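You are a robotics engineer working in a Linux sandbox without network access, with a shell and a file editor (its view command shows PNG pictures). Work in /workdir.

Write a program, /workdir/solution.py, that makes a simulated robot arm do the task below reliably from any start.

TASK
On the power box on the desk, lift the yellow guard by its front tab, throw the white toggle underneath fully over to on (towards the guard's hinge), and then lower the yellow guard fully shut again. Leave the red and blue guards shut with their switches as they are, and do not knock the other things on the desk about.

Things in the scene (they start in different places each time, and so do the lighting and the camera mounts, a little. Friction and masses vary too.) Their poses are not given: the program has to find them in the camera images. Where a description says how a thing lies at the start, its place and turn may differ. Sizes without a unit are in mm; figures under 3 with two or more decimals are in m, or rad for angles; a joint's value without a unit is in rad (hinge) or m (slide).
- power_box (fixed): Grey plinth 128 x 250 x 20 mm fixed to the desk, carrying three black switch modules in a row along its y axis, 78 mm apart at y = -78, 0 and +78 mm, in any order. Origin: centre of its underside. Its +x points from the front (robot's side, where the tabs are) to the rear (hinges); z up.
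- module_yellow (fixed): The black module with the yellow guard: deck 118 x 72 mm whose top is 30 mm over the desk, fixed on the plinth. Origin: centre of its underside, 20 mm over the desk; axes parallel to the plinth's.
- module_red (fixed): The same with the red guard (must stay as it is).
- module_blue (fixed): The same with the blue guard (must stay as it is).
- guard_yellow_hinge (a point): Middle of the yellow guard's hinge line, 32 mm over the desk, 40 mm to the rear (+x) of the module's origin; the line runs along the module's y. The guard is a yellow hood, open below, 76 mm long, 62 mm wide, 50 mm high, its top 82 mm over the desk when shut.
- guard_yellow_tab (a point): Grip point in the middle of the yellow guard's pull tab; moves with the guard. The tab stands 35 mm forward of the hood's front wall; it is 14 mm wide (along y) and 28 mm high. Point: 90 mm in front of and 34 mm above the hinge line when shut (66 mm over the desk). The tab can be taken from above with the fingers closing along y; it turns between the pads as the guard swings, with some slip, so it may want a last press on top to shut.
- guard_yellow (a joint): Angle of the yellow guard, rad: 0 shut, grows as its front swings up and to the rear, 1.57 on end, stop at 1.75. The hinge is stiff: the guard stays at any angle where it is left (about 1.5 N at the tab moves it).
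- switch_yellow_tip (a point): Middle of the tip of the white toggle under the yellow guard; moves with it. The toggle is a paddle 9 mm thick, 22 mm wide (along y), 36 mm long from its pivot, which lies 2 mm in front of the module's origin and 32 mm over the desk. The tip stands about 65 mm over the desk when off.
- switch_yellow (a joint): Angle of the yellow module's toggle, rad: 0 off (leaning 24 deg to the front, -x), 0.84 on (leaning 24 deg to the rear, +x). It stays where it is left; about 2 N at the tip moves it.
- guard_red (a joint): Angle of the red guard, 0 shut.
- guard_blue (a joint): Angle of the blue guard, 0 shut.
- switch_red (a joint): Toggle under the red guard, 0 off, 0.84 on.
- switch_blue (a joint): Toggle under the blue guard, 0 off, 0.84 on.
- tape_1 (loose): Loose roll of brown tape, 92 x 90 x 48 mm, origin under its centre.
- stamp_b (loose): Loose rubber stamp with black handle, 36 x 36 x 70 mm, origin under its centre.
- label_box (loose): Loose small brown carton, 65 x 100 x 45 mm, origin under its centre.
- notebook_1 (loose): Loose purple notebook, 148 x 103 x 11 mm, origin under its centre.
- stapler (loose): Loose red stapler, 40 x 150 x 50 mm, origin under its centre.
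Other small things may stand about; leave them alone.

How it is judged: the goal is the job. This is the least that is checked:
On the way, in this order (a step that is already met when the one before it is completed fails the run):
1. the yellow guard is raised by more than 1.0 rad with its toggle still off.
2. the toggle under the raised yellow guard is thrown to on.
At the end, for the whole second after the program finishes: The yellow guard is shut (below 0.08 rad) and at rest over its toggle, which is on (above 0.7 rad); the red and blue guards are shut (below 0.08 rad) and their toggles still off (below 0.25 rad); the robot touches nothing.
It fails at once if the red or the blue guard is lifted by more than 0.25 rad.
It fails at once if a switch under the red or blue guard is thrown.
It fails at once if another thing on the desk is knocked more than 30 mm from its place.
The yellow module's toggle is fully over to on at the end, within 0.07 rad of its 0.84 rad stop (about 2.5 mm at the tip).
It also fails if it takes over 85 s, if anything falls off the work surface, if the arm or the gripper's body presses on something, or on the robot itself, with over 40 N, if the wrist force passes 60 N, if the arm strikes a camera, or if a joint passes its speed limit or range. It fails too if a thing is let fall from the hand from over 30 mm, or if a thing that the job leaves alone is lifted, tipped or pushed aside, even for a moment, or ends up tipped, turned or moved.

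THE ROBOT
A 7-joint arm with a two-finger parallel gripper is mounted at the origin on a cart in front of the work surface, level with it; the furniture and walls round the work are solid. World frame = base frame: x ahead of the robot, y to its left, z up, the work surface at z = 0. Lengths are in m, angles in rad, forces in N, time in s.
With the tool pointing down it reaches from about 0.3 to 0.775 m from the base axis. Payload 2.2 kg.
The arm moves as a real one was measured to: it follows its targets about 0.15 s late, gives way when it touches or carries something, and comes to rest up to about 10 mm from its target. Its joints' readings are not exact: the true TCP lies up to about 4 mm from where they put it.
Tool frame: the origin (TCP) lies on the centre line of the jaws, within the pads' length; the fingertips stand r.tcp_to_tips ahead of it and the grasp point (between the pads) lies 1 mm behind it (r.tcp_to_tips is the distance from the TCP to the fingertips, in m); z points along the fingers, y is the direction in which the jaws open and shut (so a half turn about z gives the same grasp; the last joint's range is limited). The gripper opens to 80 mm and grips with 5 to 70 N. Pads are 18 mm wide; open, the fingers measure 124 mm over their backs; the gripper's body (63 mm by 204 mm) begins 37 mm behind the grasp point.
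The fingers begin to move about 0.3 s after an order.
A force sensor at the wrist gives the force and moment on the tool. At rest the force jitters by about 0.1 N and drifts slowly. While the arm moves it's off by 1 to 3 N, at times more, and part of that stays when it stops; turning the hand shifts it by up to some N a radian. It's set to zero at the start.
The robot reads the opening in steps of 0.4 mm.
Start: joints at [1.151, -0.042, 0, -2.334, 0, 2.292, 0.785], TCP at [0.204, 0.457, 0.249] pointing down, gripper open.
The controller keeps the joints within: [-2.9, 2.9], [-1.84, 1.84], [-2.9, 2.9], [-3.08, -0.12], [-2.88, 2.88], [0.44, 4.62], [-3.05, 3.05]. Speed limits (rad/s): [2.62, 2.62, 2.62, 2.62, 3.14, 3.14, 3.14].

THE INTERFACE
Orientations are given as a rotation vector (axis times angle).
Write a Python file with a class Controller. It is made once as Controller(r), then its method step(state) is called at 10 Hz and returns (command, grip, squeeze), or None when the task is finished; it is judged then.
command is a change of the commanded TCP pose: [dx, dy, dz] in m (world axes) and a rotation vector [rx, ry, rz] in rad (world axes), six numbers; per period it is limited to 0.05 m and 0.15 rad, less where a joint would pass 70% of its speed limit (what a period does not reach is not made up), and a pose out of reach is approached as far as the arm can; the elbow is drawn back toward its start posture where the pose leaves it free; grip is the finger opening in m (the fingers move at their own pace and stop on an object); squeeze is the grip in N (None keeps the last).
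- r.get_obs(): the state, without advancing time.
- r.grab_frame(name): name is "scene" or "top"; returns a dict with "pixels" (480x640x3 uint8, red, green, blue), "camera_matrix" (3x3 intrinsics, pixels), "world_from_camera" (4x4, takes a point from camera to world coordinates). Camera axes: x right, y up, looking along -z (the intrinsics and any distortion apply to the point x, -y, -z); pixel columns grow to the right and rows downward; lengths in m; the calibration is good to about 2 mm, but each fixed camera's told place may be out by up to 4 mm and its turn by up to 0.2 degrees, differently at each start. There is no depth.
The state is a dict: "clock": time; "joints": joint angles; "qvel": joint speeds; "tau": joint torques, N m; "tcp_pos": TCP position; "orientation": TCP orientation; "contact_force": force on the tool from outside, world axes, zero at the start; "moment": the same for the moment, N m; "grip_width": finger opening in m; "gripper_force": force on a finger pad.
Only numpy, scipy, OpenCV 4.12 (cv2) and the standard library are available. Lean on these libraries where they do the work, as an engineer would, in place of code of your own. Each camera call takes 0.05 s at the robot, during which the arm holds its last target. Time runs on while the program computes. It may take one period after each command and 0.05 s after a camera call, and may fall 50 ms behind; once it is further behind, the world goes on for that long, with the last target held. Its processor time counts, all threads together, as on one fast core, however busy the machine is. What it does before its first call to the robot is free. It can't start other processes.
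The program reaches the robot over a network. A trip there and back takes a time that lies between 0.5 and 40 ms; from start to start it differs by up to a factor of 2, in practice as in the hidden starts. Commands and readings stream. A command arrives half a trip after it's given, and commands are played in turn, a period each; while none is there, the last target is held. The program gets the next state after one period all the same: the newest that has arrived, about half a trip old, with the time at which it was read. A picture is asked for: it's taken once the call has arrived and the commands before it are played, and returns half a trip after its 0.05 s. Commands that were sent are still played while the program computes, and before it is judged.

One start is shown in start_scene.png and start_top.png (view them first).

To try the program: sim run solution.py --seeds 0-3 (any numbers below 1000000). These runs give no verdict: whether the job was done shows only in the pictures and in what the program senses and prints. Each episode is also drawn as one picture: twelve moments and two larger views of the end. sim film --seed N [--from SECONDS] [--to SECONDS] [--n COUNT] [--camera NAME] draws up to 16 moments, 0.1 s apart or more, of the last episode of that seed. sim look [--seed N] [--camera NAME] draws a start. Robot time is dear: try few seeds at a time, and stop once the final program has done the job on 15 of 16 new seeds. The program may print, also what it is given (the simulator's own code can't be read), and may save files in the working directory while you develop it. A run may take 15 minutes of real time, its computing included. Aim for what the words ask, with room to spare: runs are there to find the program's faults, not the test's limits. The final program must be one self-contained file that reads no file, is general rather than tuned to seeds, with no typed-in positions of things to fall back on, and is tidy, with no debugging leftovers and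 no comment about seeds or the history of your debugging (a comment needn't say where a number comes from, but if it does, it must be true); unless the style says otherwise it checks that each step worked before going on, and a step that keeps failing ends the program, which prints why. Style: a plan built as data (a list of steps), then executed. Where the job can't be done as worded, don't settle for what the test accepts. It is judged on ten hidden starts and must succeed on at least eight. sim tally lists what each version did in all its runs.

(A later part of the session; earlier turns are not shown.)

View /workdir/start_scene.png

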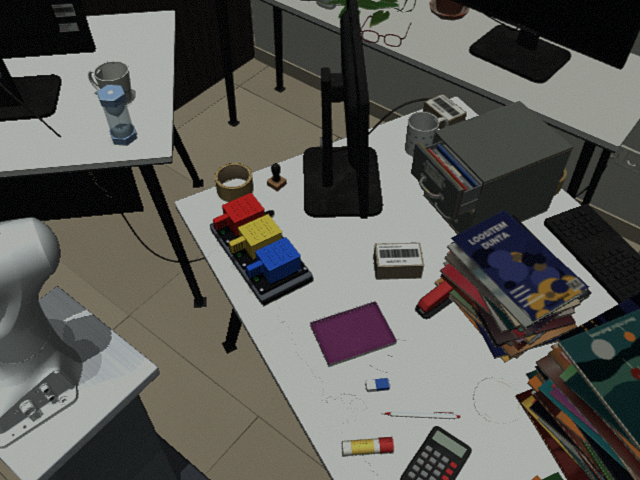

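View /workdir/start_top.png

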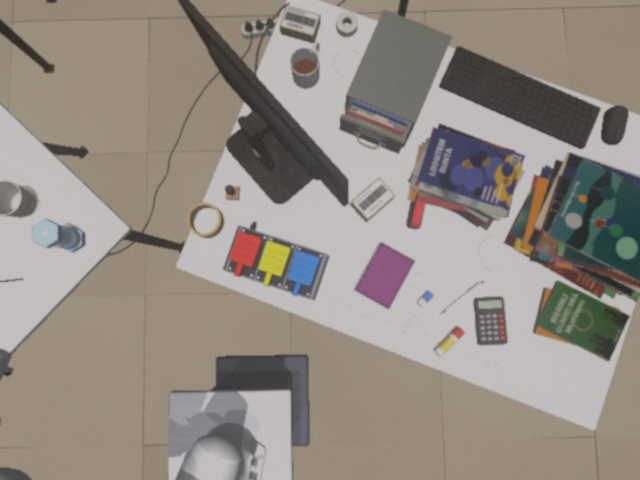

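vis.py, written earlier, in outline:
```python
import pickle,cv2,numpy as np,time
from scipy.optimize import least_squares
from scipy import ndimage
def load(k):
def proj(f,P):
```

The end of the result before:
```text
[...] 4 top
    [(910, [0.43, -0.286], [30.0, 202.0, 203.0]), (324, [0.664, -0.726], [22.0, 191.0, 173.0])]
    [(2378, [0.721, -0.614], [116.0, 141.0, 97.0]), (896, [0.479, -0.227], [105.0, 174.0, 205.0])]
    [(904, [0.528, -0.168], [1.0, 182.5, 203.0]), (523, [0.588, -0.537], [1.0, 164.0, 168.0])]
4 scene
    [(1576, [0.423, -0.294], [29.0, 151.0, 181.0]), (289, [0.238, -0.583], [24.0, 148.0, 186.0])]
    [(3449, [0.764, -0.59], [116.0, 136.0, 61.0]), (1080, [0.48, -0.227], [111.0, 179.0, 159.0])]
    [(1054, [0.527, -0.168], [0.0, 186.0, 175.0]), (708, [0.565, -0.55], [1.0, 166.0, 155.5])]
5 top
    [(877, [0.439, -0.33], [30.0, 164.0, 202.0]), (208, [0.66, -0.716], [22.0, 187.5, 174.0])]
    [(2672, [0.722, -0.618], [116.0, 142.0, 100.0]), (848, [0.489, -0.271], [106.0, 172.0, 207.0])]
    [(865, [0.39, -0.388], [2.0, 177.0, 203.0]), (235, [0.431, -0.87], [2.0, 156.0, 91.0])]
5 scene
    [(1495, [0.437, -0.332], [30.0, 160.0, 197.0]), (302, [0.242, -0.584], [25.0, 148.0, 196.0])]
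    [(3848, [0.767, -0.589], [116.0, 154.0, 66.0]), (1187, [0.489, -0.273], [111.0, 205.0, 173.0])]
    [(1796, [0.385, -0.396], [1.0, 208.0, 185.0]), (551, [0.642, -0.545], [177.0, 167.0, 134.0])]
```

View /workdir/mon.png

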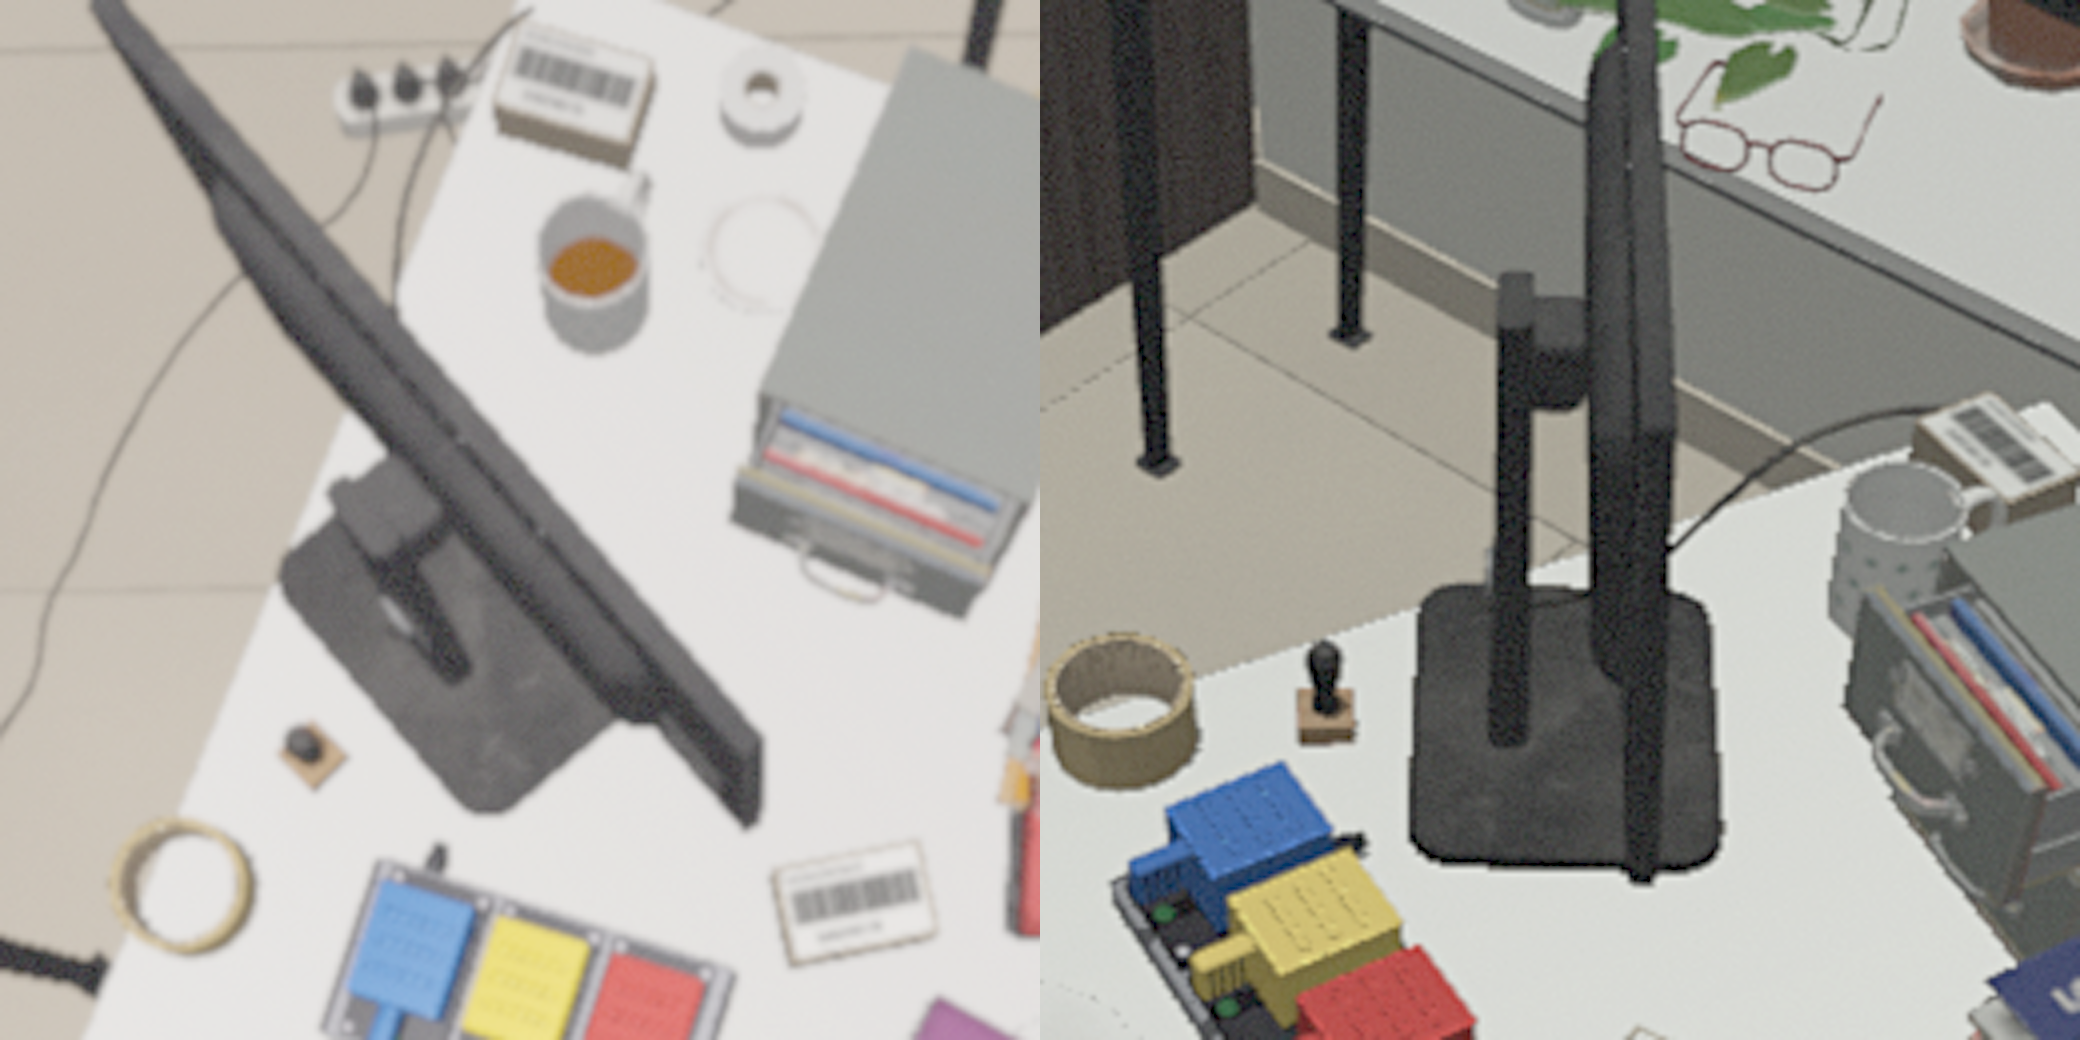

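```bash
cd /workdir; cat > fit.py <<'E'
from vis import *
import itertools
F=load(1)
def tri(a,b):
    r=least_squares(lambda P:np.r_[proj(F['top'],P)[0]-a,proj(F['scene'],P)[0]-b],[.6,-.3,.2]);return r.x.round(3),r.fun.round(1)
print(tri((347.5,205.5),(370.5,220)),tri((347.5,184.5),(373,107.5)))
print('stand',tri((246.5,122),(339,70)))
HUES={'yellow':27,'blue':109,'red':1}
def masks(px):
    h=cv2.cvtColor(px,cv2.COLOR_RGB2HSV).astype(int);ch=np.ptp(px,axis=2)
    return {c:(abs((h[...,0]-v+90)%180-90)<=10)&(h[...,1]>115)&(ch>30) for c,v in HUES.items()}
def corners(x,y,z): return np.array(list(itertools.product(x,y,z)))
def sil(f,P,grid):
    u=proj(f,P);hull=u[cv2.convexHull(u.astype(np.float32),returnPoints=False)[:,0]]
    e=np.roll(hull,-1,0)-hull;n=np.c_[e[:,1],-e[:,0]]/np.linalg.norm(e,axis=1)[:,None]
    return (n@grid.T-(n*hull).sum(1)[:,None]).max(0)
tiles=[]
for k in range(6):
    F=load(k);M={n:masks(F[n]['pixels']) for n in F}
    c={}
    for col in HUES:
        _,l,s,ce=cv2.connectedComponentsWithStats(M['top'][col].astype(np.uint8))
        c[col]=[back(F['top'],ce[i],.08)[:2] for i in range(1,len(s)) if 600<s[i,4]<1200]
    def sc(t):
        return abs(np.sort([np.linalg.norm(a-b) for a,b in itertools.combinations(t,2)])-[.078,.078,.156]).sum()
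    t=np.array(min(itertools.product(*c.values()),key=sc));mid=t.mean(0)
    ay=np.linalg.svd(t-mid)[2][0];ay*=np.sign(ay[1]);yaw=np.arctan2(-ay[0],ay[1]);slots=np.round((t-mid)@ay/.078)*.078
    def res(p,cams,show=False):
        out=[]
        R=np.array([[np.cos(p[2]),-np.sin(p[2]),0],[np.sin(p[2]),np.cos(p[2]),0],[0,0,1]]);o=np.r_[p[:2],0]
        tl,tt=(p[3:5] if len(p)>3 else (.035,.080))
        parts=[corners((-.036,.04),(-.031,.031),(.032,.082)),corners((-.036-tl,-.036),(-.007,.007),(tt-.028,tt))]
        for n in cams:
            f=F[n];u=proj(f,[*mid,.06])[0].astype(int);g=np.mgrid[u[0]-64:u[0]+64,u[1]-64:u[1]+64].reshape(2,-1).T
            cy=((f['world_from_camera'][:3,3]-o)@R)[1];free=1;vis=[]
            for i in np.argsort(abs(slots-cy)):
                d=np.min([sil(f,(P+[0,slots[i],0])@R.T+o,g) for P in parts],0);a=np.clip(.5-d/2,0,1)
                m=cv2.GaussianBlur(M[n][list(HUES)[i]].astype(np.float32),(0,0),.7)[g[:,1],g[:,0]]
                out.append(a*free-m);free=free*(1-a)
            if show: tiles.append(cv2.resize((128+127*np.stack(out[-3:],-1).reshape(128,128,3).transpose(1,0,2)).astype(np.uint8),None,fx=2.5,fy=2.5))
        return np.concatenate(out)
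    print(k,slots)
    for cams in(['top'],['scene'],['top','scene']):
        t0=time.time();r=least_squares(res,[*mid,yaw]+([.035,.08] if len(cams)==1 else []),args=(cams,),x_scale=.01,diff_step=None,xtol=1e-4,ftol=1e-4)
        print('  ',cams,(r.x*1000).round(1),round(r.cost),round(time.time()-t0,2))
        if len(cams)==1: res(r.x,cams,True)
cv2.imwrite('res.png',np.vstack([np.hstack(tiles[0::2]),np.hstack(tiles[1::2])]))
E
OMP_NUM_THREADS=1 python3 fit.py
```

View /workdir/res.png

```text
(array([ 0.615, -0.315,  0.138]), array([-0.2,  0.2,  0.2, -0. ])) (array([ 0.607, -0.301,  0.424]), array([-1.4,  1.3,  1.7, -0.2]))
stand (array([ 0.769, -0.092,  0.316]), array([-0.7,  0.7,  1. , -0.1]))
0 [-0.078 -0.     0.078]
   ['top'] [ 519.1 -134.5 -312.4   34.    89.9] 70 0.98
   ['scene'] [ 523.5 -137.  -318.4   33.3   80.2] 185 0.76
   ['top', 'scene'] [ 522.5 -136.1 -315.5] 321 1.42
1 [-0.     0.078 -0.078]
   ['top'] [ 520.4 -170.4 -324.1   31.9   84.7] 15 0.87
   ['scene'] [ 520.9 -166.4 -327.6   32.8   80.3] 127 0.52
   ['top', 'scene'] [ 520.8 -168.5 -327.7] 198 0.71
2 [ 0.078 -0.078  0.   ]
   ['top'] [ 452.8 -201.  -599.1   31.5   89.4] 54 0.62
   ['scene'] [ 449.3 -198.9 -600.1   33.1   81. ] 159 0.34
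   ['top', 'scene'] [ 450.7 -199.4 -602.7] 255 0.53
3 [ 0.078  0.    -0.078]
   ['top'] [ 516.8 -201.8 -211.8   32.6   91.4] 37 0.5
   ['scene'] [ 511.8 -196.9 -215.3   32.6   80.6] 91 0.5
   ['top', 'scene'] [ 513.5 -198.8 -218.9] 250 0.58
4 [-0.078 -0.     0.078]
   ['top'] [ 482.1 -229.  -692.4   31.9   87.8] 35 0.38
   ['scene'] [ 483.2 -228.1 -689.8   32.2   81.1] 156 0.57
   ['top', 'scene'] [ 483.1 -228.8 -692.1] 211 0.61
5 [-0.     0.078 -0.078]
   ['top'] [ 442.4 -332.3 -699.1   32.    85.1] 24 0.51
   ['scene'] [ 444.6 -332.3 -695.5   33.8   80.2] 73 0.45
   ['top', 'scene'] [ 444.1 -332.6 -696.5] 118 0.6
```

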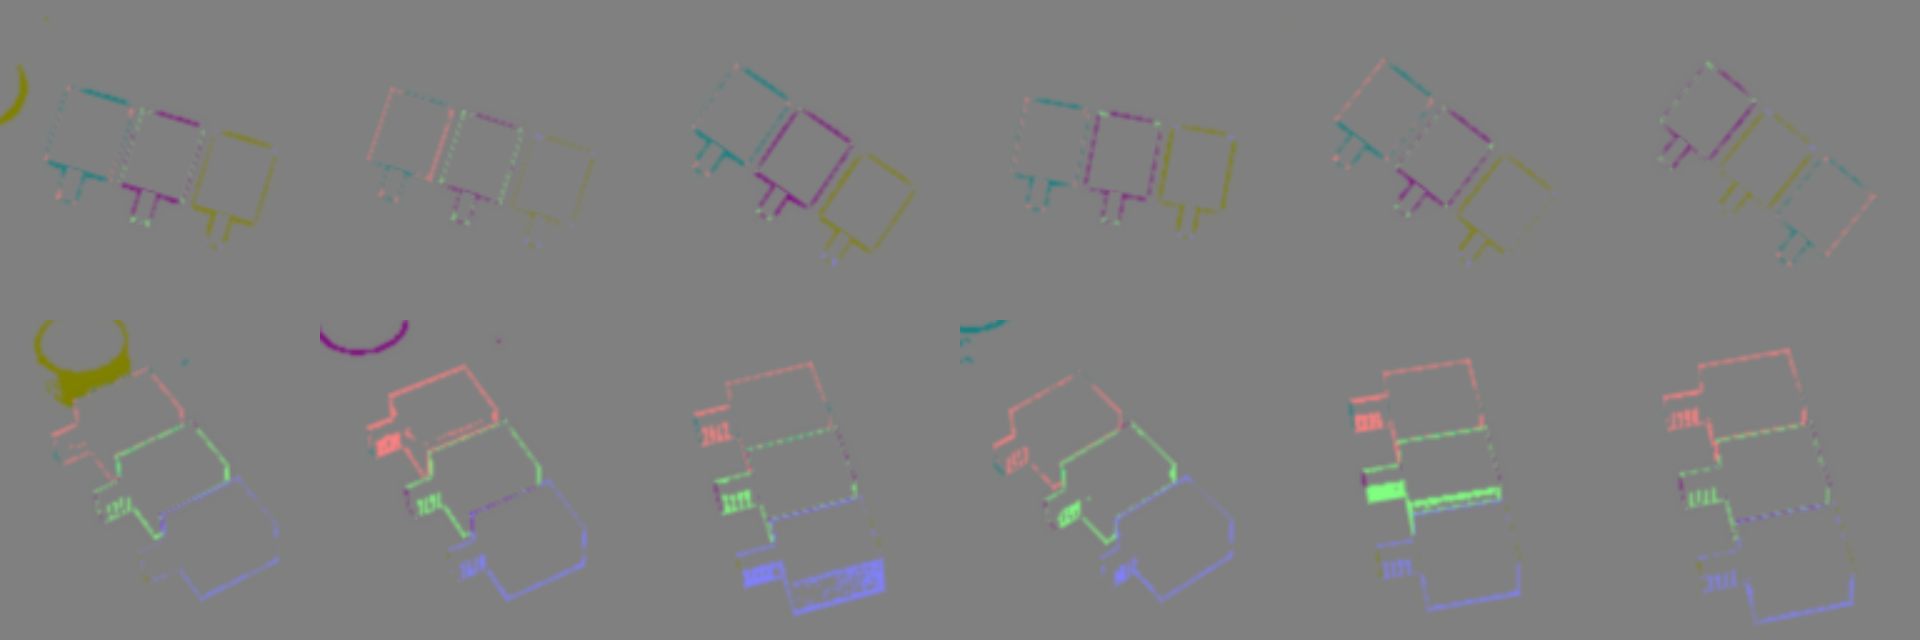

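```bash
cd /workdir; cat > solution.py <<'E'
"""Raise the yellow guard, throw the toggle under it to on, and shut the guard again.

The box is found by fitting a solid model of its guards to both cameras. The job is the list
PLAN at the end of this file; each step of it is a list of actions followed by a check.

Points are in the module frame unless said otherwise: origin on the desk under the middle of
the yellow module, x to the rear, z up. Units are m, rad, N and s.
"""
import itertools
from collections import deque, namedtuple

import cv2
import numpy as np
from scipy.optimize import least_squares, minimize_scalar
from scipy.spatial.transform import Rotation


def block(x, y, z):
    """The eight corners of a block with the given extents."""
    return np.array(list(itertools.product(x, y, z)))


# The power box. Guard parts are given about the hinge, the paddle about its pivot.
PITCH = 0.078
HINGE = np.array([0.040, 0.0, 0.032])
HOOD = block((-0.076, 0.0), (-0.031, 0.031), (0.0, 0.050))
TAB = block((-0.109, -0.076), (-0.007, 0.007), (0.020, 0.048))
TAB_WIDTH = 0.014
GUARD_TOP = 0.082
GUARD_STOP = 1.75
PIVOT = np.array([-0.002, 0.0, 0.032])
PADDLE = block((-0.0045, 0.0045), (-0.011, 0.011), (0.0, 0.036))
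TOGGLE_ON = 0.84
HUES = {"yellow": 27, "blue": 109, "red": 1}
CAMERAS = ("top", "scene")

# The hand's part in the job.
GRIP_POINT = np.array([-0.096, 0.0, 0.034])  # on the tab, clear of the hood's front wall
RAISED = 1.52         # guard angle that leaves room for the gripper's body over the toggle
SWING_LEAN = 0.60     # leaning to the front keeps the wrist from things behind the box
PUSH_LEAN = 0.12      # little enough for the gripper's body to clear the other guards
PUSH_HEIGHT = 0.062   # of the TCP; the fingertips then overlap the paddle by about 10 mm
TRAVEL_HEIGHT = 0.19
LOOKOUT = (-0.07, 0.16, 0.22)  # the arm hides the yellow module from neither camera
OPEN, SHUT = 0.044, 0.0
SQUEEZE = 15.0

# Motion.
PERIOD = 0.1
LAG_PERIODS = 2
FAST, SLOW, CREEP = 0.25, 0.08, 0.02
TURN_SPEED = 0.8
SWING_SPEED = 0.5
FORCE_LIMIT = 25.0
TRIES = 3
LAST_TRY_START = 68.0


class StepFailed(Exception):
    """An action or a check did not turn out as it should."""


def require(condition, why):
    if not condition:
        raise StepFailed(why)


def turned(points, angle):
    """Points turned about y; a positive angle takes the front up and the top to the rear."""
    return Rotation.from_euler("y", angle).apply(points)


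def placed(points, pose):
    """World coordinates of points given in the desk-level frame pose = (x, y, yaw)."""
    return Rotation.from_euler("z", pose[2]).apply(points) + (pose[0], pose[1], 0.0)


def eased(count):
    """Fractions of a path that start and end at rest, one for each period."""
    return (1 - np.cos(np.linspace(0, np.pi, max(int(np.ceil(count)), 2) + 1)[1:])) / 2


# ---------------------------------------------------------------------------- vision

class View:
    """One camera picture, with the means to compare it with solid models."""

    HALF_WINDOW = 64

    def __init__(self, frame):
        self.intrinsics = frame["camera_matrix"]
        self.axes = frame["world_from_camera"][:3, :3] * (1, -1, -1)
        self.eye = frame["world_from_camera"][:3, 3]
        pixels = frame["pixels"]
        hue, saturation, _ = cv2.split(cv2.cvtColor(pixels, cv2.COLOR_RGB2HSV))
        vivid = (saturation > 115) & (np.ptp(pixels, axis=2) > 20)
        self.masks = {colour: vivid & (abs((hue.astype(int) - middle + 90) % 180 - 90) <= 10)
                      for colour, middle in HUES.items()}
        self.whiteness = pixels.min(axis=2) * (saturation < 70)
        self.grid = self.seen = None

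    def project(self, points):
        rays = (np.atleast_2d(points) - self.eye) @ self.axes @ self.intrinsics.T
        return rays[:, :2] / rays[:, 2:]

    def at_height(self, pixel, height):
        ray = self.axes @ np.linalg.solve(self.intrinsics, (*pixel, 1.0))
        return self.eye + ray * (height - self.eye[2]) / ray[2]

    def guard_sized_blobs(self, colour):
        """World (x, y) of the patches of a colour that are about as large as a guard."""
        _, _, stats, centres = cv2.connectedComponentsWithStats(self.masks[colour].astype(np.uint8))
        pixel_size = (self.eye[2] - GUARD_TOP) / self.intrinsics[0, 0]
        areas = stats[:, cv2.CC_STAT_AREA] * pixel_size ** 2
        return [self.at_height(centre, GUARD_TOP)[:2]
                for centre in centres[(areas > 0.003) & (areas < 0.010)]]

    def focus(self, point):
        """Confine the comparisons to a window round a world point."""
        height, width = self.whiteness.shape
        u, v = self.project(point)[0].astype(int)
        half = self.HALF_WINDOW
        self.grid = np.mgrid[max(u - half, 0):min(u + half, width),
                             max(v - half, 0):min(v + half, height)].reshape(2, -1)
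        self.seen = {colour: self.sample(cv2.GaussianBlur(mask.astype(np.float32), (0, 0), 0.7))
                     for colour, mask in self.masks.items()}

    def sample(self, image):
        return image[self.grid[1], self.grid[0]]

    def cover(self, corners):
        """Soft silhouette, 0 to 1, of a convex solid over the window."""
        points = self.project(corners)
        hull = points[cv2.convexHull(points.astype(np.float32), returnPoints=False)[:, 0]]
        edges = np.roll(hull, -1, axis=0) - hull
        normals = edges[:, ::-1] * (1, -1) / np.linalg.norm(edges, axis=1, keepdims=True)
        outside = (normals @ self.grid - (normals * hull).sum(axis=1, keepdims=True)).max(axis=0)
        return np.clip(0.5 - outside / 2, 0, 1)

    def guard_cover(self, pose, offset, angle=0.0):
        return np.maximum(*(self.cover(placed(turned(part, angle) + HINGE + (0, offset, 0), pose))
                            for part in (HOOD, TAB)))


class PowerBox:
    """The yellow module's pose, fitted in each camera apart so that its own errors cancel later."""

    def __init__(self, views):
        guess, self.offsets = self.find_row(views["top"])
        self.poses = {}
        for name, view in views.items():
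            view.focus(placed((0.0, np.mean(list(self.offsets.values())), 0.06), guess))
            fit = least_squares(self.misfit, guess, args=(view,), x_scale=(0.01, 0.01, 0.1),
                                xtol=1e-4, ftol=1e-3, max_nfev=25)
            self.poses[name] = fit.x
        top, scene = (self.poses[name] for name in CAMERAS)
        require(np.linalg.norm((top - scene)[:2]) < 0.018 and abs(top[2] - scene[2]) < 0.08,
                "the cameras disagree about where the box is")
        self.pose = (top + scene) / 2

    @staticmethod
    def find_row(view):
        """Rough pose of the yellow module and each guard's y offset from it."""
        def spacing_error(row):
            gaps = sorted(np.linalg.norm(a - b) for a, b in itertools.combinations(row, 2))
            return np.abs(np.array(gaps) - (PITCH, PITCH, 2 * PITCH)).sum()

        rows = itertools.product(*(view.guard_sized_blobs(colour) for colour in HUES))
        row = min(rows, key=spacing_error, default=None)
        require(row is not None and spacing_error(row) < 0.03, "no row of three guards in sight")
        row = np.array(row)
        along = np.linalg.svd(row - row.mean(axis=0))[2][0]
        rear = np.array([along[1], -along[0]])
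        rear *= np.sign(rear @ row[0])  # the tabs are on the robot's side
        offsets = np.round((row - row[0]) @ (-rear[1], rear[0]) / PITCH) * PITCH
        return np.r_[row[0], np.arctan2(rear[1], rear[0])], dict(zip(HUES, offsets))

    def nearest_first(self, view, pose):
        eye_y = (view.eye[:2] - pose[:2]) @ (-np.sin(pose[2]), np.cos(pose[2]))
        return sorted(self.offsets, key=lambda colour: abs(self.offsets[colour] - eye_y))

    def misfit(self, pose, view):
        """Model minus picture for all three guards, shut."""
        unhidden, errors = 1.0, {}
        for colour in self.nearest_first(view, pose):
            cover = view.guard_cover(pose, self.offsets[colour])
            errors[colour] = cover * unhidden - view.seen[colour]
            unhidden = unhidden * (1 - cover)
        return np.concatenate([errors[colour] for colour in HUES])

    @staticmethod
    def best_angle(cost, low, high):
        step = 0.1
        coarse = min(np.arange(low, high + step, step), key=cost)
        return minimize_scalar(cost, bounds=(coarse - step, coarse + step), method="bounded",
                               options={"xatol": 0.004}).x

    def measure(self, views):
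        """The yellow guard's angle, and the toggle's if the guard is raised clear of it."""
        for name, view in views.items():
            view.focus(placed(HINGE * (0.5, 0, 2.5), self.poses[name]))
        guard = self.guard_angle(views)
        return guard, self.toggle_angle(views) if guard > 1.2 else None

    def guard_angle(self, views):
        def cost(angle):
            total = 0.0
            for name, view in views.items():
                free = 1 - view.seen["red"] - view.seen["blue"]
                cover = view.guard_cover(self.poses[name], 0.0, angle)
                total += np.sum((cover * free - view.seen["yellow"]) ** 2)
            return total

        return self.best_angle(cost, -0.1, GUARD_STOP)

    def toggle_angle(self, views):
        """Fit the white paddle to the pixels that it can sweep."""
        def cover(name, angle):
            paddle = turned(PADDLE, angle - TOGGLE_ON / 2) + PIVOT
            return views[name].cover(placed(paddle, self.poses[name]))

        swept, white = {}, {}
        for name, view in views.items():
            swept[name] = np.max([cover(name, a) for a in np.linspace(-0.2, 1.04, 7)], axis=0) > 0
            level = view.sample(view.whiteness)[swept[name]].astype(float)
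            dark, bright = np.percentile(level, (15, 95))
            white[name] = np.clip(2 * (level - dark) / max(bright - dark, 1.0), 0, 1)

        def cost(angle):
            return sum(np.sum((cover(name, angle)[swept[name]] - white[name]) ** 2) for name in views)

        return self.best_angle(cost, -0.1, TOGGLE_ON + 0.1)


# ---------------------------------------------------------------------------- motion

class Arm:
    """Motions in the world frame, as generators of one command for each period.

    The arm comes to rest short of its target, so the commanded pose is the wanted pose plus a
    trim that integrates the tracking error.
    """

    def __init__(self, state):
        self.state = state
        self.grip = OPEN
        self.position = np.array(state["tcp_pos"])
        self.rotation = Rotation.from_rotvec(state["orientation"])
        self.sent = (self.position, self.rotation)
        self.recent = deque([self.sent], maxlen=LAG_PERIODS)
        self.trim = np.zeros(6)
        self.force_zero = np.zeros(3)

    @property
    def tcp(self):
        return np.array(self.state["tcp_pos"])

    @property
    def force(self):
        return self.state["contact_force"] - self.force_zero

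    def error_from(self, position, rotation):
        turn = rotation * Rotation.from_rotvec(self.state["orientation"]).inv()
        return np.r_[position - self.tcp, turn.as_rotvec()]

    def command(self, position, rotation, trim_gain=0.0):
        self.trim += trim_gain * self.error_from(*self.recent[0])
        self.position, self.rotation = position, rotation
        self.recent.append((position, rotation))
        target = (position + self.trim[:3], Rotation.from_rotvec(self.trim[3:]) * rotation)
        change = np.r_[target[0] - self.sent[0], (target[1] * self.sent[1].inv()).as_rotvec()]
        self.sent = target
        return change, self.grip, SQUEEZE

    def hold(self, seconds):
        for _ in range(round(seconds / PERIOD)):
            yield self.command(self.position, self.rotation)

    def zero_force(self):
        readings = []
        for command in self.hold(0.3):
            yield command
            readings.append(self.state["contact_force"])
        self.force_zero = np.mean(readings, axis=0)

    def follow(self, path, rotation=None, trim_gain=0.0):
        """Go through a list of positions, turning to a rotation on the way if one is given."""
        start = self.rotation
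        turn = np.zeros(3) if rotation is None else (rotation * start.inv()).as_rotvec()
        allowed = max(FORCE_LIMIT, np.linalg.norm(self.force) + 5.0)
        for position, share in zip(path, eased(len(path))):
            yield self.command(position, Rotation.from_rotvec(share * turn) * start, trim_gain)
            require(np.linalg.norm(self.force) < allowed, "the hand met an obstacle")

    def move(self, position, rotation, speed):
        shift = position - self.position
        turn = (rotation * self.rotation.inv()).magnitude()
        seconds = max(np.linalg.norm(shift) / speed, turn / TURN_SPEED, 0.5)
        path = self.position + np.outer(eased(seconds / PERIOD), shift)
        yield from self.follow(path, rotation, 0.1 if speed <= SLOW else 0.0)

    def settle(self):
        """Trim until the hand is where it is wanted."""
        yield from self.hold(0.2)
        for _ in range(15):
            error = self.error_from(self.position, self.rotation)
            if np.linalg.norm(error[:3]) < 0.0012 and np.linalg.norm(error[3:]) < 0.015:
                return
            yield self.command(self.position, self.rotation, 0.25)
        require(np.linalg.norm(error[:3]) < 0.005, "the hand does not reach its place")

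    def set_grip(self, width):
        self.grip = width
        yield from self.hold(0.5)
        for _ in range(15):
            before = self.state["grip_width"]
            yield from self.hold(PERIOD)
            if abs(self.state["grip_width"] - before) < 0.0005:
                return

    def push(self, direction, reach, force):
        """Creep along a direction until it is resisted with the given force; return the TCP."""
        yield from self.zero_force()
        start, resisted = self.position, 0
        for distance in np.arange(0.0, reach, CREEP * PERIOD):
            yield self.command(start + distance * direction, self.rotation)
            resisted = resisted + 1 if -self.force @ direction > force else 0
            if resisted == 2:
                yield from self.hold(0.3)
                return self.tcp
            require(np.linalg.norm(self.force) < FORCE_LIMIT, "the hand met an obstacle")
        raise StepFailed("the push met no stop")


# ---------------------------------------------------------------------------- the job

class Controller:
    """Executes PLAN. The public methods after step are the plan's actions and checks."""

    def __init__(self, r):
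        self.robot = r
        self.arm = self.box = self.guard = self.toggle = None
        self.program = self.execute()

    def step(self, state):
        if self.arm is None:
            self.arm = Arm(state)
        self.arm.state = state
        return next(self.program, None)

    def execute(self):
        for step in PLAN:
            for attempt in range(1, TRIES + 1):
                try:
                    for action, *arguments in step.actions:
                        yield from action(self, *arguments)
                    check, *arguments = step.check
                    check(self, *arguments)
                    break
                except StepFailed as why:
                    print(f"{step.name}, try {attempt}: {why}")
                    recovered = yield from self.recover()
                    if not recovered or attempt == TRIES or self.arm.state["clock"] > LAST_TRY_START:
                        print(f"Giving up, could not {step.name}: {why}")
                        return
        print("The toggle is on and the yellow guard is shut.")

    def recover(self):
        """Let go, withdraw and see how things stand; return whether that worked."""
        try:
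            if self.box is not None:
                if self.arm.state["grip_width"] > TAB_WIDTH / 2:
                    yield from self.set_grip(OPEN)
                yield from self.withdraw()
                yield from self.look()
        except StepFailed as why:
            print(f"Could not withdraw: {why}")
            return False
        return True

    def world(self, point):
        return placed(point, self.box.pose)

    def local(self, point):
        x, y, yaw = self.box.pose
        return Rotation.from_euler("z", -yaw).apply(point - (x, y, 0.0))

    def direction(self, vector):
        return self.world(vector) - self.world((0.0, 0.0, 0.0))

    def attitude(self, lean):
        """Fingers down and closing along y, the wrist leaning to the front."""
        return Rotation.from_euler("ZYX", (self.box.pose[2], -lean, np.pi))

    def views(self):
        return {name: View(self.robot.grab_frame(name)) for name in CAMERAS}

    # Actions

    def locate(self):
        yield from self.arm.hold(PERIOD)
        views = self.views()
        self.box = PowerBox(views)
        self.guard, self.toggle = self.box.measure(views)

    def go(self, point, lean, speed=FAST):
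        yield from self.arm.move(self.world(point), self.attitude(lean), speed)

    def settle(self):
        yield from self.arm.settle()

    def set_grip(self, width):
        yield from self.arm.set_grip(width)

    def order_grip(self, width):
        """Start the fingers without waiting for them."""
        self.arm.grip = width
        yield from self.arm.hold(PERIOD)

    def back_off(self, shift):
        yield from self.arm.move(self.arm.position + self.direction(shift), self.arm.rotation, SLOW)

    def withdraw(self):
        """Rise to travelling height, away from the guard."""
        rise = max(TRAVEL_HEIGHT - self.arm.position[2], 0.01)
        target = self.arm.position + self.direction((-0.025, 0.0, rise))
        yield from self.arm.move(target, self.arm.rotation, 2 * SLOW)

    def look(self):
        yield from self.go(LOOKOUT, PUSH_LEAN)
        yield from self.arm.hold(0.2)
        self.guard, self.toggle = self.box.measure(self.views())

    def take_tab(self):
        """Come down along the fingers onto the tab, at whatever angle the guard stands, and grip."""
        tab = turned(GRIP_POINT, np.clip(self.guard, 0.0, GUARD_STOP)) + HINGE
        standoff = tab + turned((0.0, 0.0, 0.045), -SWING_LEAN)
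        yield from self.order_grip(OPEN)
        yield from self.go((standoff[0] - 0.01, 0.0, max(TRAVEL_HEIGHT, standoff[2])), SWING_LEAN)
        yield from self.go(standoff, SWING_LEAN, 2 * SLOW)
        yield from self.settle()
        yield from self.go(tab, SWING_LEAN, SLOW)
        yield from self.settle()
        yield from self.arm.zero_force()
        yield from self.set_grip(SHUT)
        self.holds_tab()

    def swing(self, angle):
        """Carry the tab round the hinge until the guard stands at the given angle."""
        start = np.clip(self.guard, 0.0, GUARD_STOP)
        shares = eased(abs(angle - start) / SWING_SPEED / PERIOD)
        path = [self.world(turned(GRIP_POINT, start + share * (angle - start)) + HINGE)
                for share in shares]
        yield from self.arm.follow(path, trim_gain=0.1)
        yield from self.arm.hold(0.3)
        self.holds_tab()

    def push(self, direction, reach, force, stop, tolerance):
        """Push up to a hard stop, which has to be met with the TCP near the given point."""
        reached = yield from self.arm.push(self.direction(direction), reach, force)
        miss = (self.local(reached) - stop) @ direction
        require(abs(miss) < tolerance, f"the push ended {1000 * miss:+.0f} mm from its stop")

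    # Checks

    def holds_tab(self):
        width = self.arm.state["grip_width"]
        require(abs(width - TAB_WIDTH) < 0.004, f"no hold on the tab (opening {1000 * width:.0f} mm)")

    def guard_between(self, low, high):
        require(low < self.guard < high, f"the guard is seen at {self.guard:.2f} rad")

    def toggle_above(self, low):
        require(self.toggle is not None, "the guard has come down over the toggle")
        require(self.toggle > low, f"the toggle is seen at {self.toggle:.2f} rad")


Step = namedtuple("Step", "name actions check")
C = Controller

PLAN = [
    Step("find the power box", [
        (C.locate,),
    ], check=(C.guard_between, -0.15, 0.15)),
    Step("raise the yellow guard", [
        (C.take_tab,),
        (C.swing, RAISED),
        (C.set_grip, OPEN),
        (C.withdraw,),
        (C.look,),
    ], check=(C.guard_between, 1.40, GUARD_STOP + 0.15)),
    Step("throw the toggle", [
        (C.order_grip, SHUT),
        (C.go, (-0.045, 0.0, TRAVEL_HEIGHT), PUSH_LEAN),
        (C.go, (-0.045, 0.0, 0.105), PUSH_LEAN, 2 * SLOW),
        (C.settle,),
        (C.go, (-0.045, 0.0, PUSH_HEIGHT), PUSH_LEAN, SLOW),
        (C.settle,),
        (C.push, (1.0, 0.0, 0.0), 0.075, 9.0, (-0.006, 0.0, PUSH_HEIGHT), 0.012),
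        (C.back_off, (-0.025, 0.0, 0.0)),
        (C.withdraw,),
        (C.look,),
    ], check=(C.toggle_above, 0.65)),
    Step("lower the yellow guard", [
        (C.take_tab,),
        (C.swing, 0.03),
        (C.set_grip, OPEN),
        (C.back_off, (-0.02, 0.0, 0.055)),
    ], check=(C.guard_between, -1, 3)),
    Step("press the yellow guard shut", [
        (C.order_grip, SHUT),
        (C.go, (-0.018, 0.0, 0.125), PUSH_LEAN),
        (C.go, (-0.018, 0.0, 0.105), PUSH_LEAN, SLOW),
        (C.settle,),
        (C.push, (0.0, 0.0, -1.0), 0.04, 7.0, (-0.018, 0.0, GUARD_TOP + 0.008), 0.007),
        (C.withdraw,),
        (C.look,),
    ], check=(C.guard_between, -0.15, 0.05)),
]
E
cat > mkdev.sh <<'E'
cat solution.py > dev.py
cat >> dev.py <<'F'

import pickle, os
_log={'s':[],'views':[],'ev':[]}
_step=Controller.step; _push=Arm.push; _meas=PowerBox.measure
def step(self,state):
    if self.arm is None:
        g=self.robot.grab_frame; r=self.robot
        class W:
            tcp_to_tips=r.tcp_to_tips
            def grab_frame(s,n):
                f=g(n); _log['views'].append((n,f)); return f
        self.robot=W(); _log['c']=self
    out=_step(self,state)
    a=self.arm
    _log['s'].append(dict(state,want=a.position,trim=a.trim.copy(),f=a.force,err=a.error_from(a.position,a.rotation)))
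    if out is None:
        _log.pop('c')
        _log['pose']=self.box.pose;_log['poses']=self.box.poses;_log['off']=self.box.offsets
        tag='%d_%d'%(self.box.pose[0]*1000,-self.box.pose[1]*1000)
        print('tag',tag,'pose',self.box.pose.round(3),'camdiff',((self.box.poses['top']-self.box.poses['scene'])*1000).round(1),'monitor',self.local(np.array([.61,-.31,0])).round(3))
        pickle.dump(_log,open(f'/workdir/data/run_{tag}.pkl','wb'))
    return out
Controller.step=step
def push(self,*a):
    p=yield from _push(self,*a)
    print('push t=%.1f'%self.state['clock'],(_log['c'].local(p)*1000).round(1),self.force.round(1)); return p
Arm.push=push
def meas(self,v):
    o=_meas(self,v); print('seen t=%.1f'%_log['c'].arm.state['clock'],np.round([o[0],np.nan if o[1] is None else o[1]],3)); return o
PowerBox.measure=meas
F
E
sh mkdev.sh
cat > t0.py <<'E'
from solution import *
import pickle,time
for k in range(6):
    d=pickle.load(open(f'data/cap{k}.pkl','rb'));t=time.time()
    v={n:View(d[n][0]) for n in CAMERAS};b=PowerBox(v);print(b.pose.round(4),(b.poses['top']-b.poses['scene']).round(4),b.measure(v),time.time()-t)
E
OMP_NUM_THREADS=1 python3 t0.py && sim run dev.py --seeds 1
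```

```text
[ 0.4967 -0.2098 -0.3169] [-0.0041  0.0027  0.0006] (np.float64(0.010701588312330704), None) 1.0673067569732666
[ 0.5205 -0.1685 -0.3258] [ 0.0002 -0.0036  0.0021] (np.float64(-0.00037139169959380736), None) 0.7746796607971191
[ 0.4952 -0.1355 -0.6006] [ 0.0035 -0.0023 -0.    ] (np.float64(-0.007507054720826403), None) 0.7970373630523682
[ 0.5308 -0.1231 -0.2142] [ 0.005  -0.0048  0.0003] (np.float64(-0.0023089843733536917), None) 0.9198648929595947
[ 0.433  -0.2887 -0.6911] [-0.0013 -0.0007 -0.003 ] (np.float64(0.014957846746497779), None) 0.811570405960083
[ 0.4434 -0.3323 -0.6971] [-0.0019 -0.0001 -0.0035] (np.float64(0.00425777358651265), None) 0.691429853439331
seed 1: ran (42.04 s, 0.34 s of it while the program computed)
  peaks (forces smoothed over 0.04 s; joint_speed as a share of its limit): {'wrist_N': 15.82, 'joint_speed': 0.68}
  printed:
    seen t=0.1 [0.012   nan]
    seen t=13.6 [1.427 0.799]
    push t=21.4 [-5.9  1.5 62.8] [-12.7   4.5   7.3]
    seen t=23.7 [1.425 0.789]
    push t=38.9 [-20.7  -0.8  90.8] [-8.   2.8 13. ]
    seen t=40.5 [0.011   nan]
    The toggle is on and the yellow guard is shut.
    tag 496_209 pose [ 0.497 -0.21  -0.317] camdiff [-4.3  2.7  0.1] monitor [ 0.139 -0.06   0.   ]
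seed 1 drawn, picture: /workdir/pics/film_7_1.png
1 run
```

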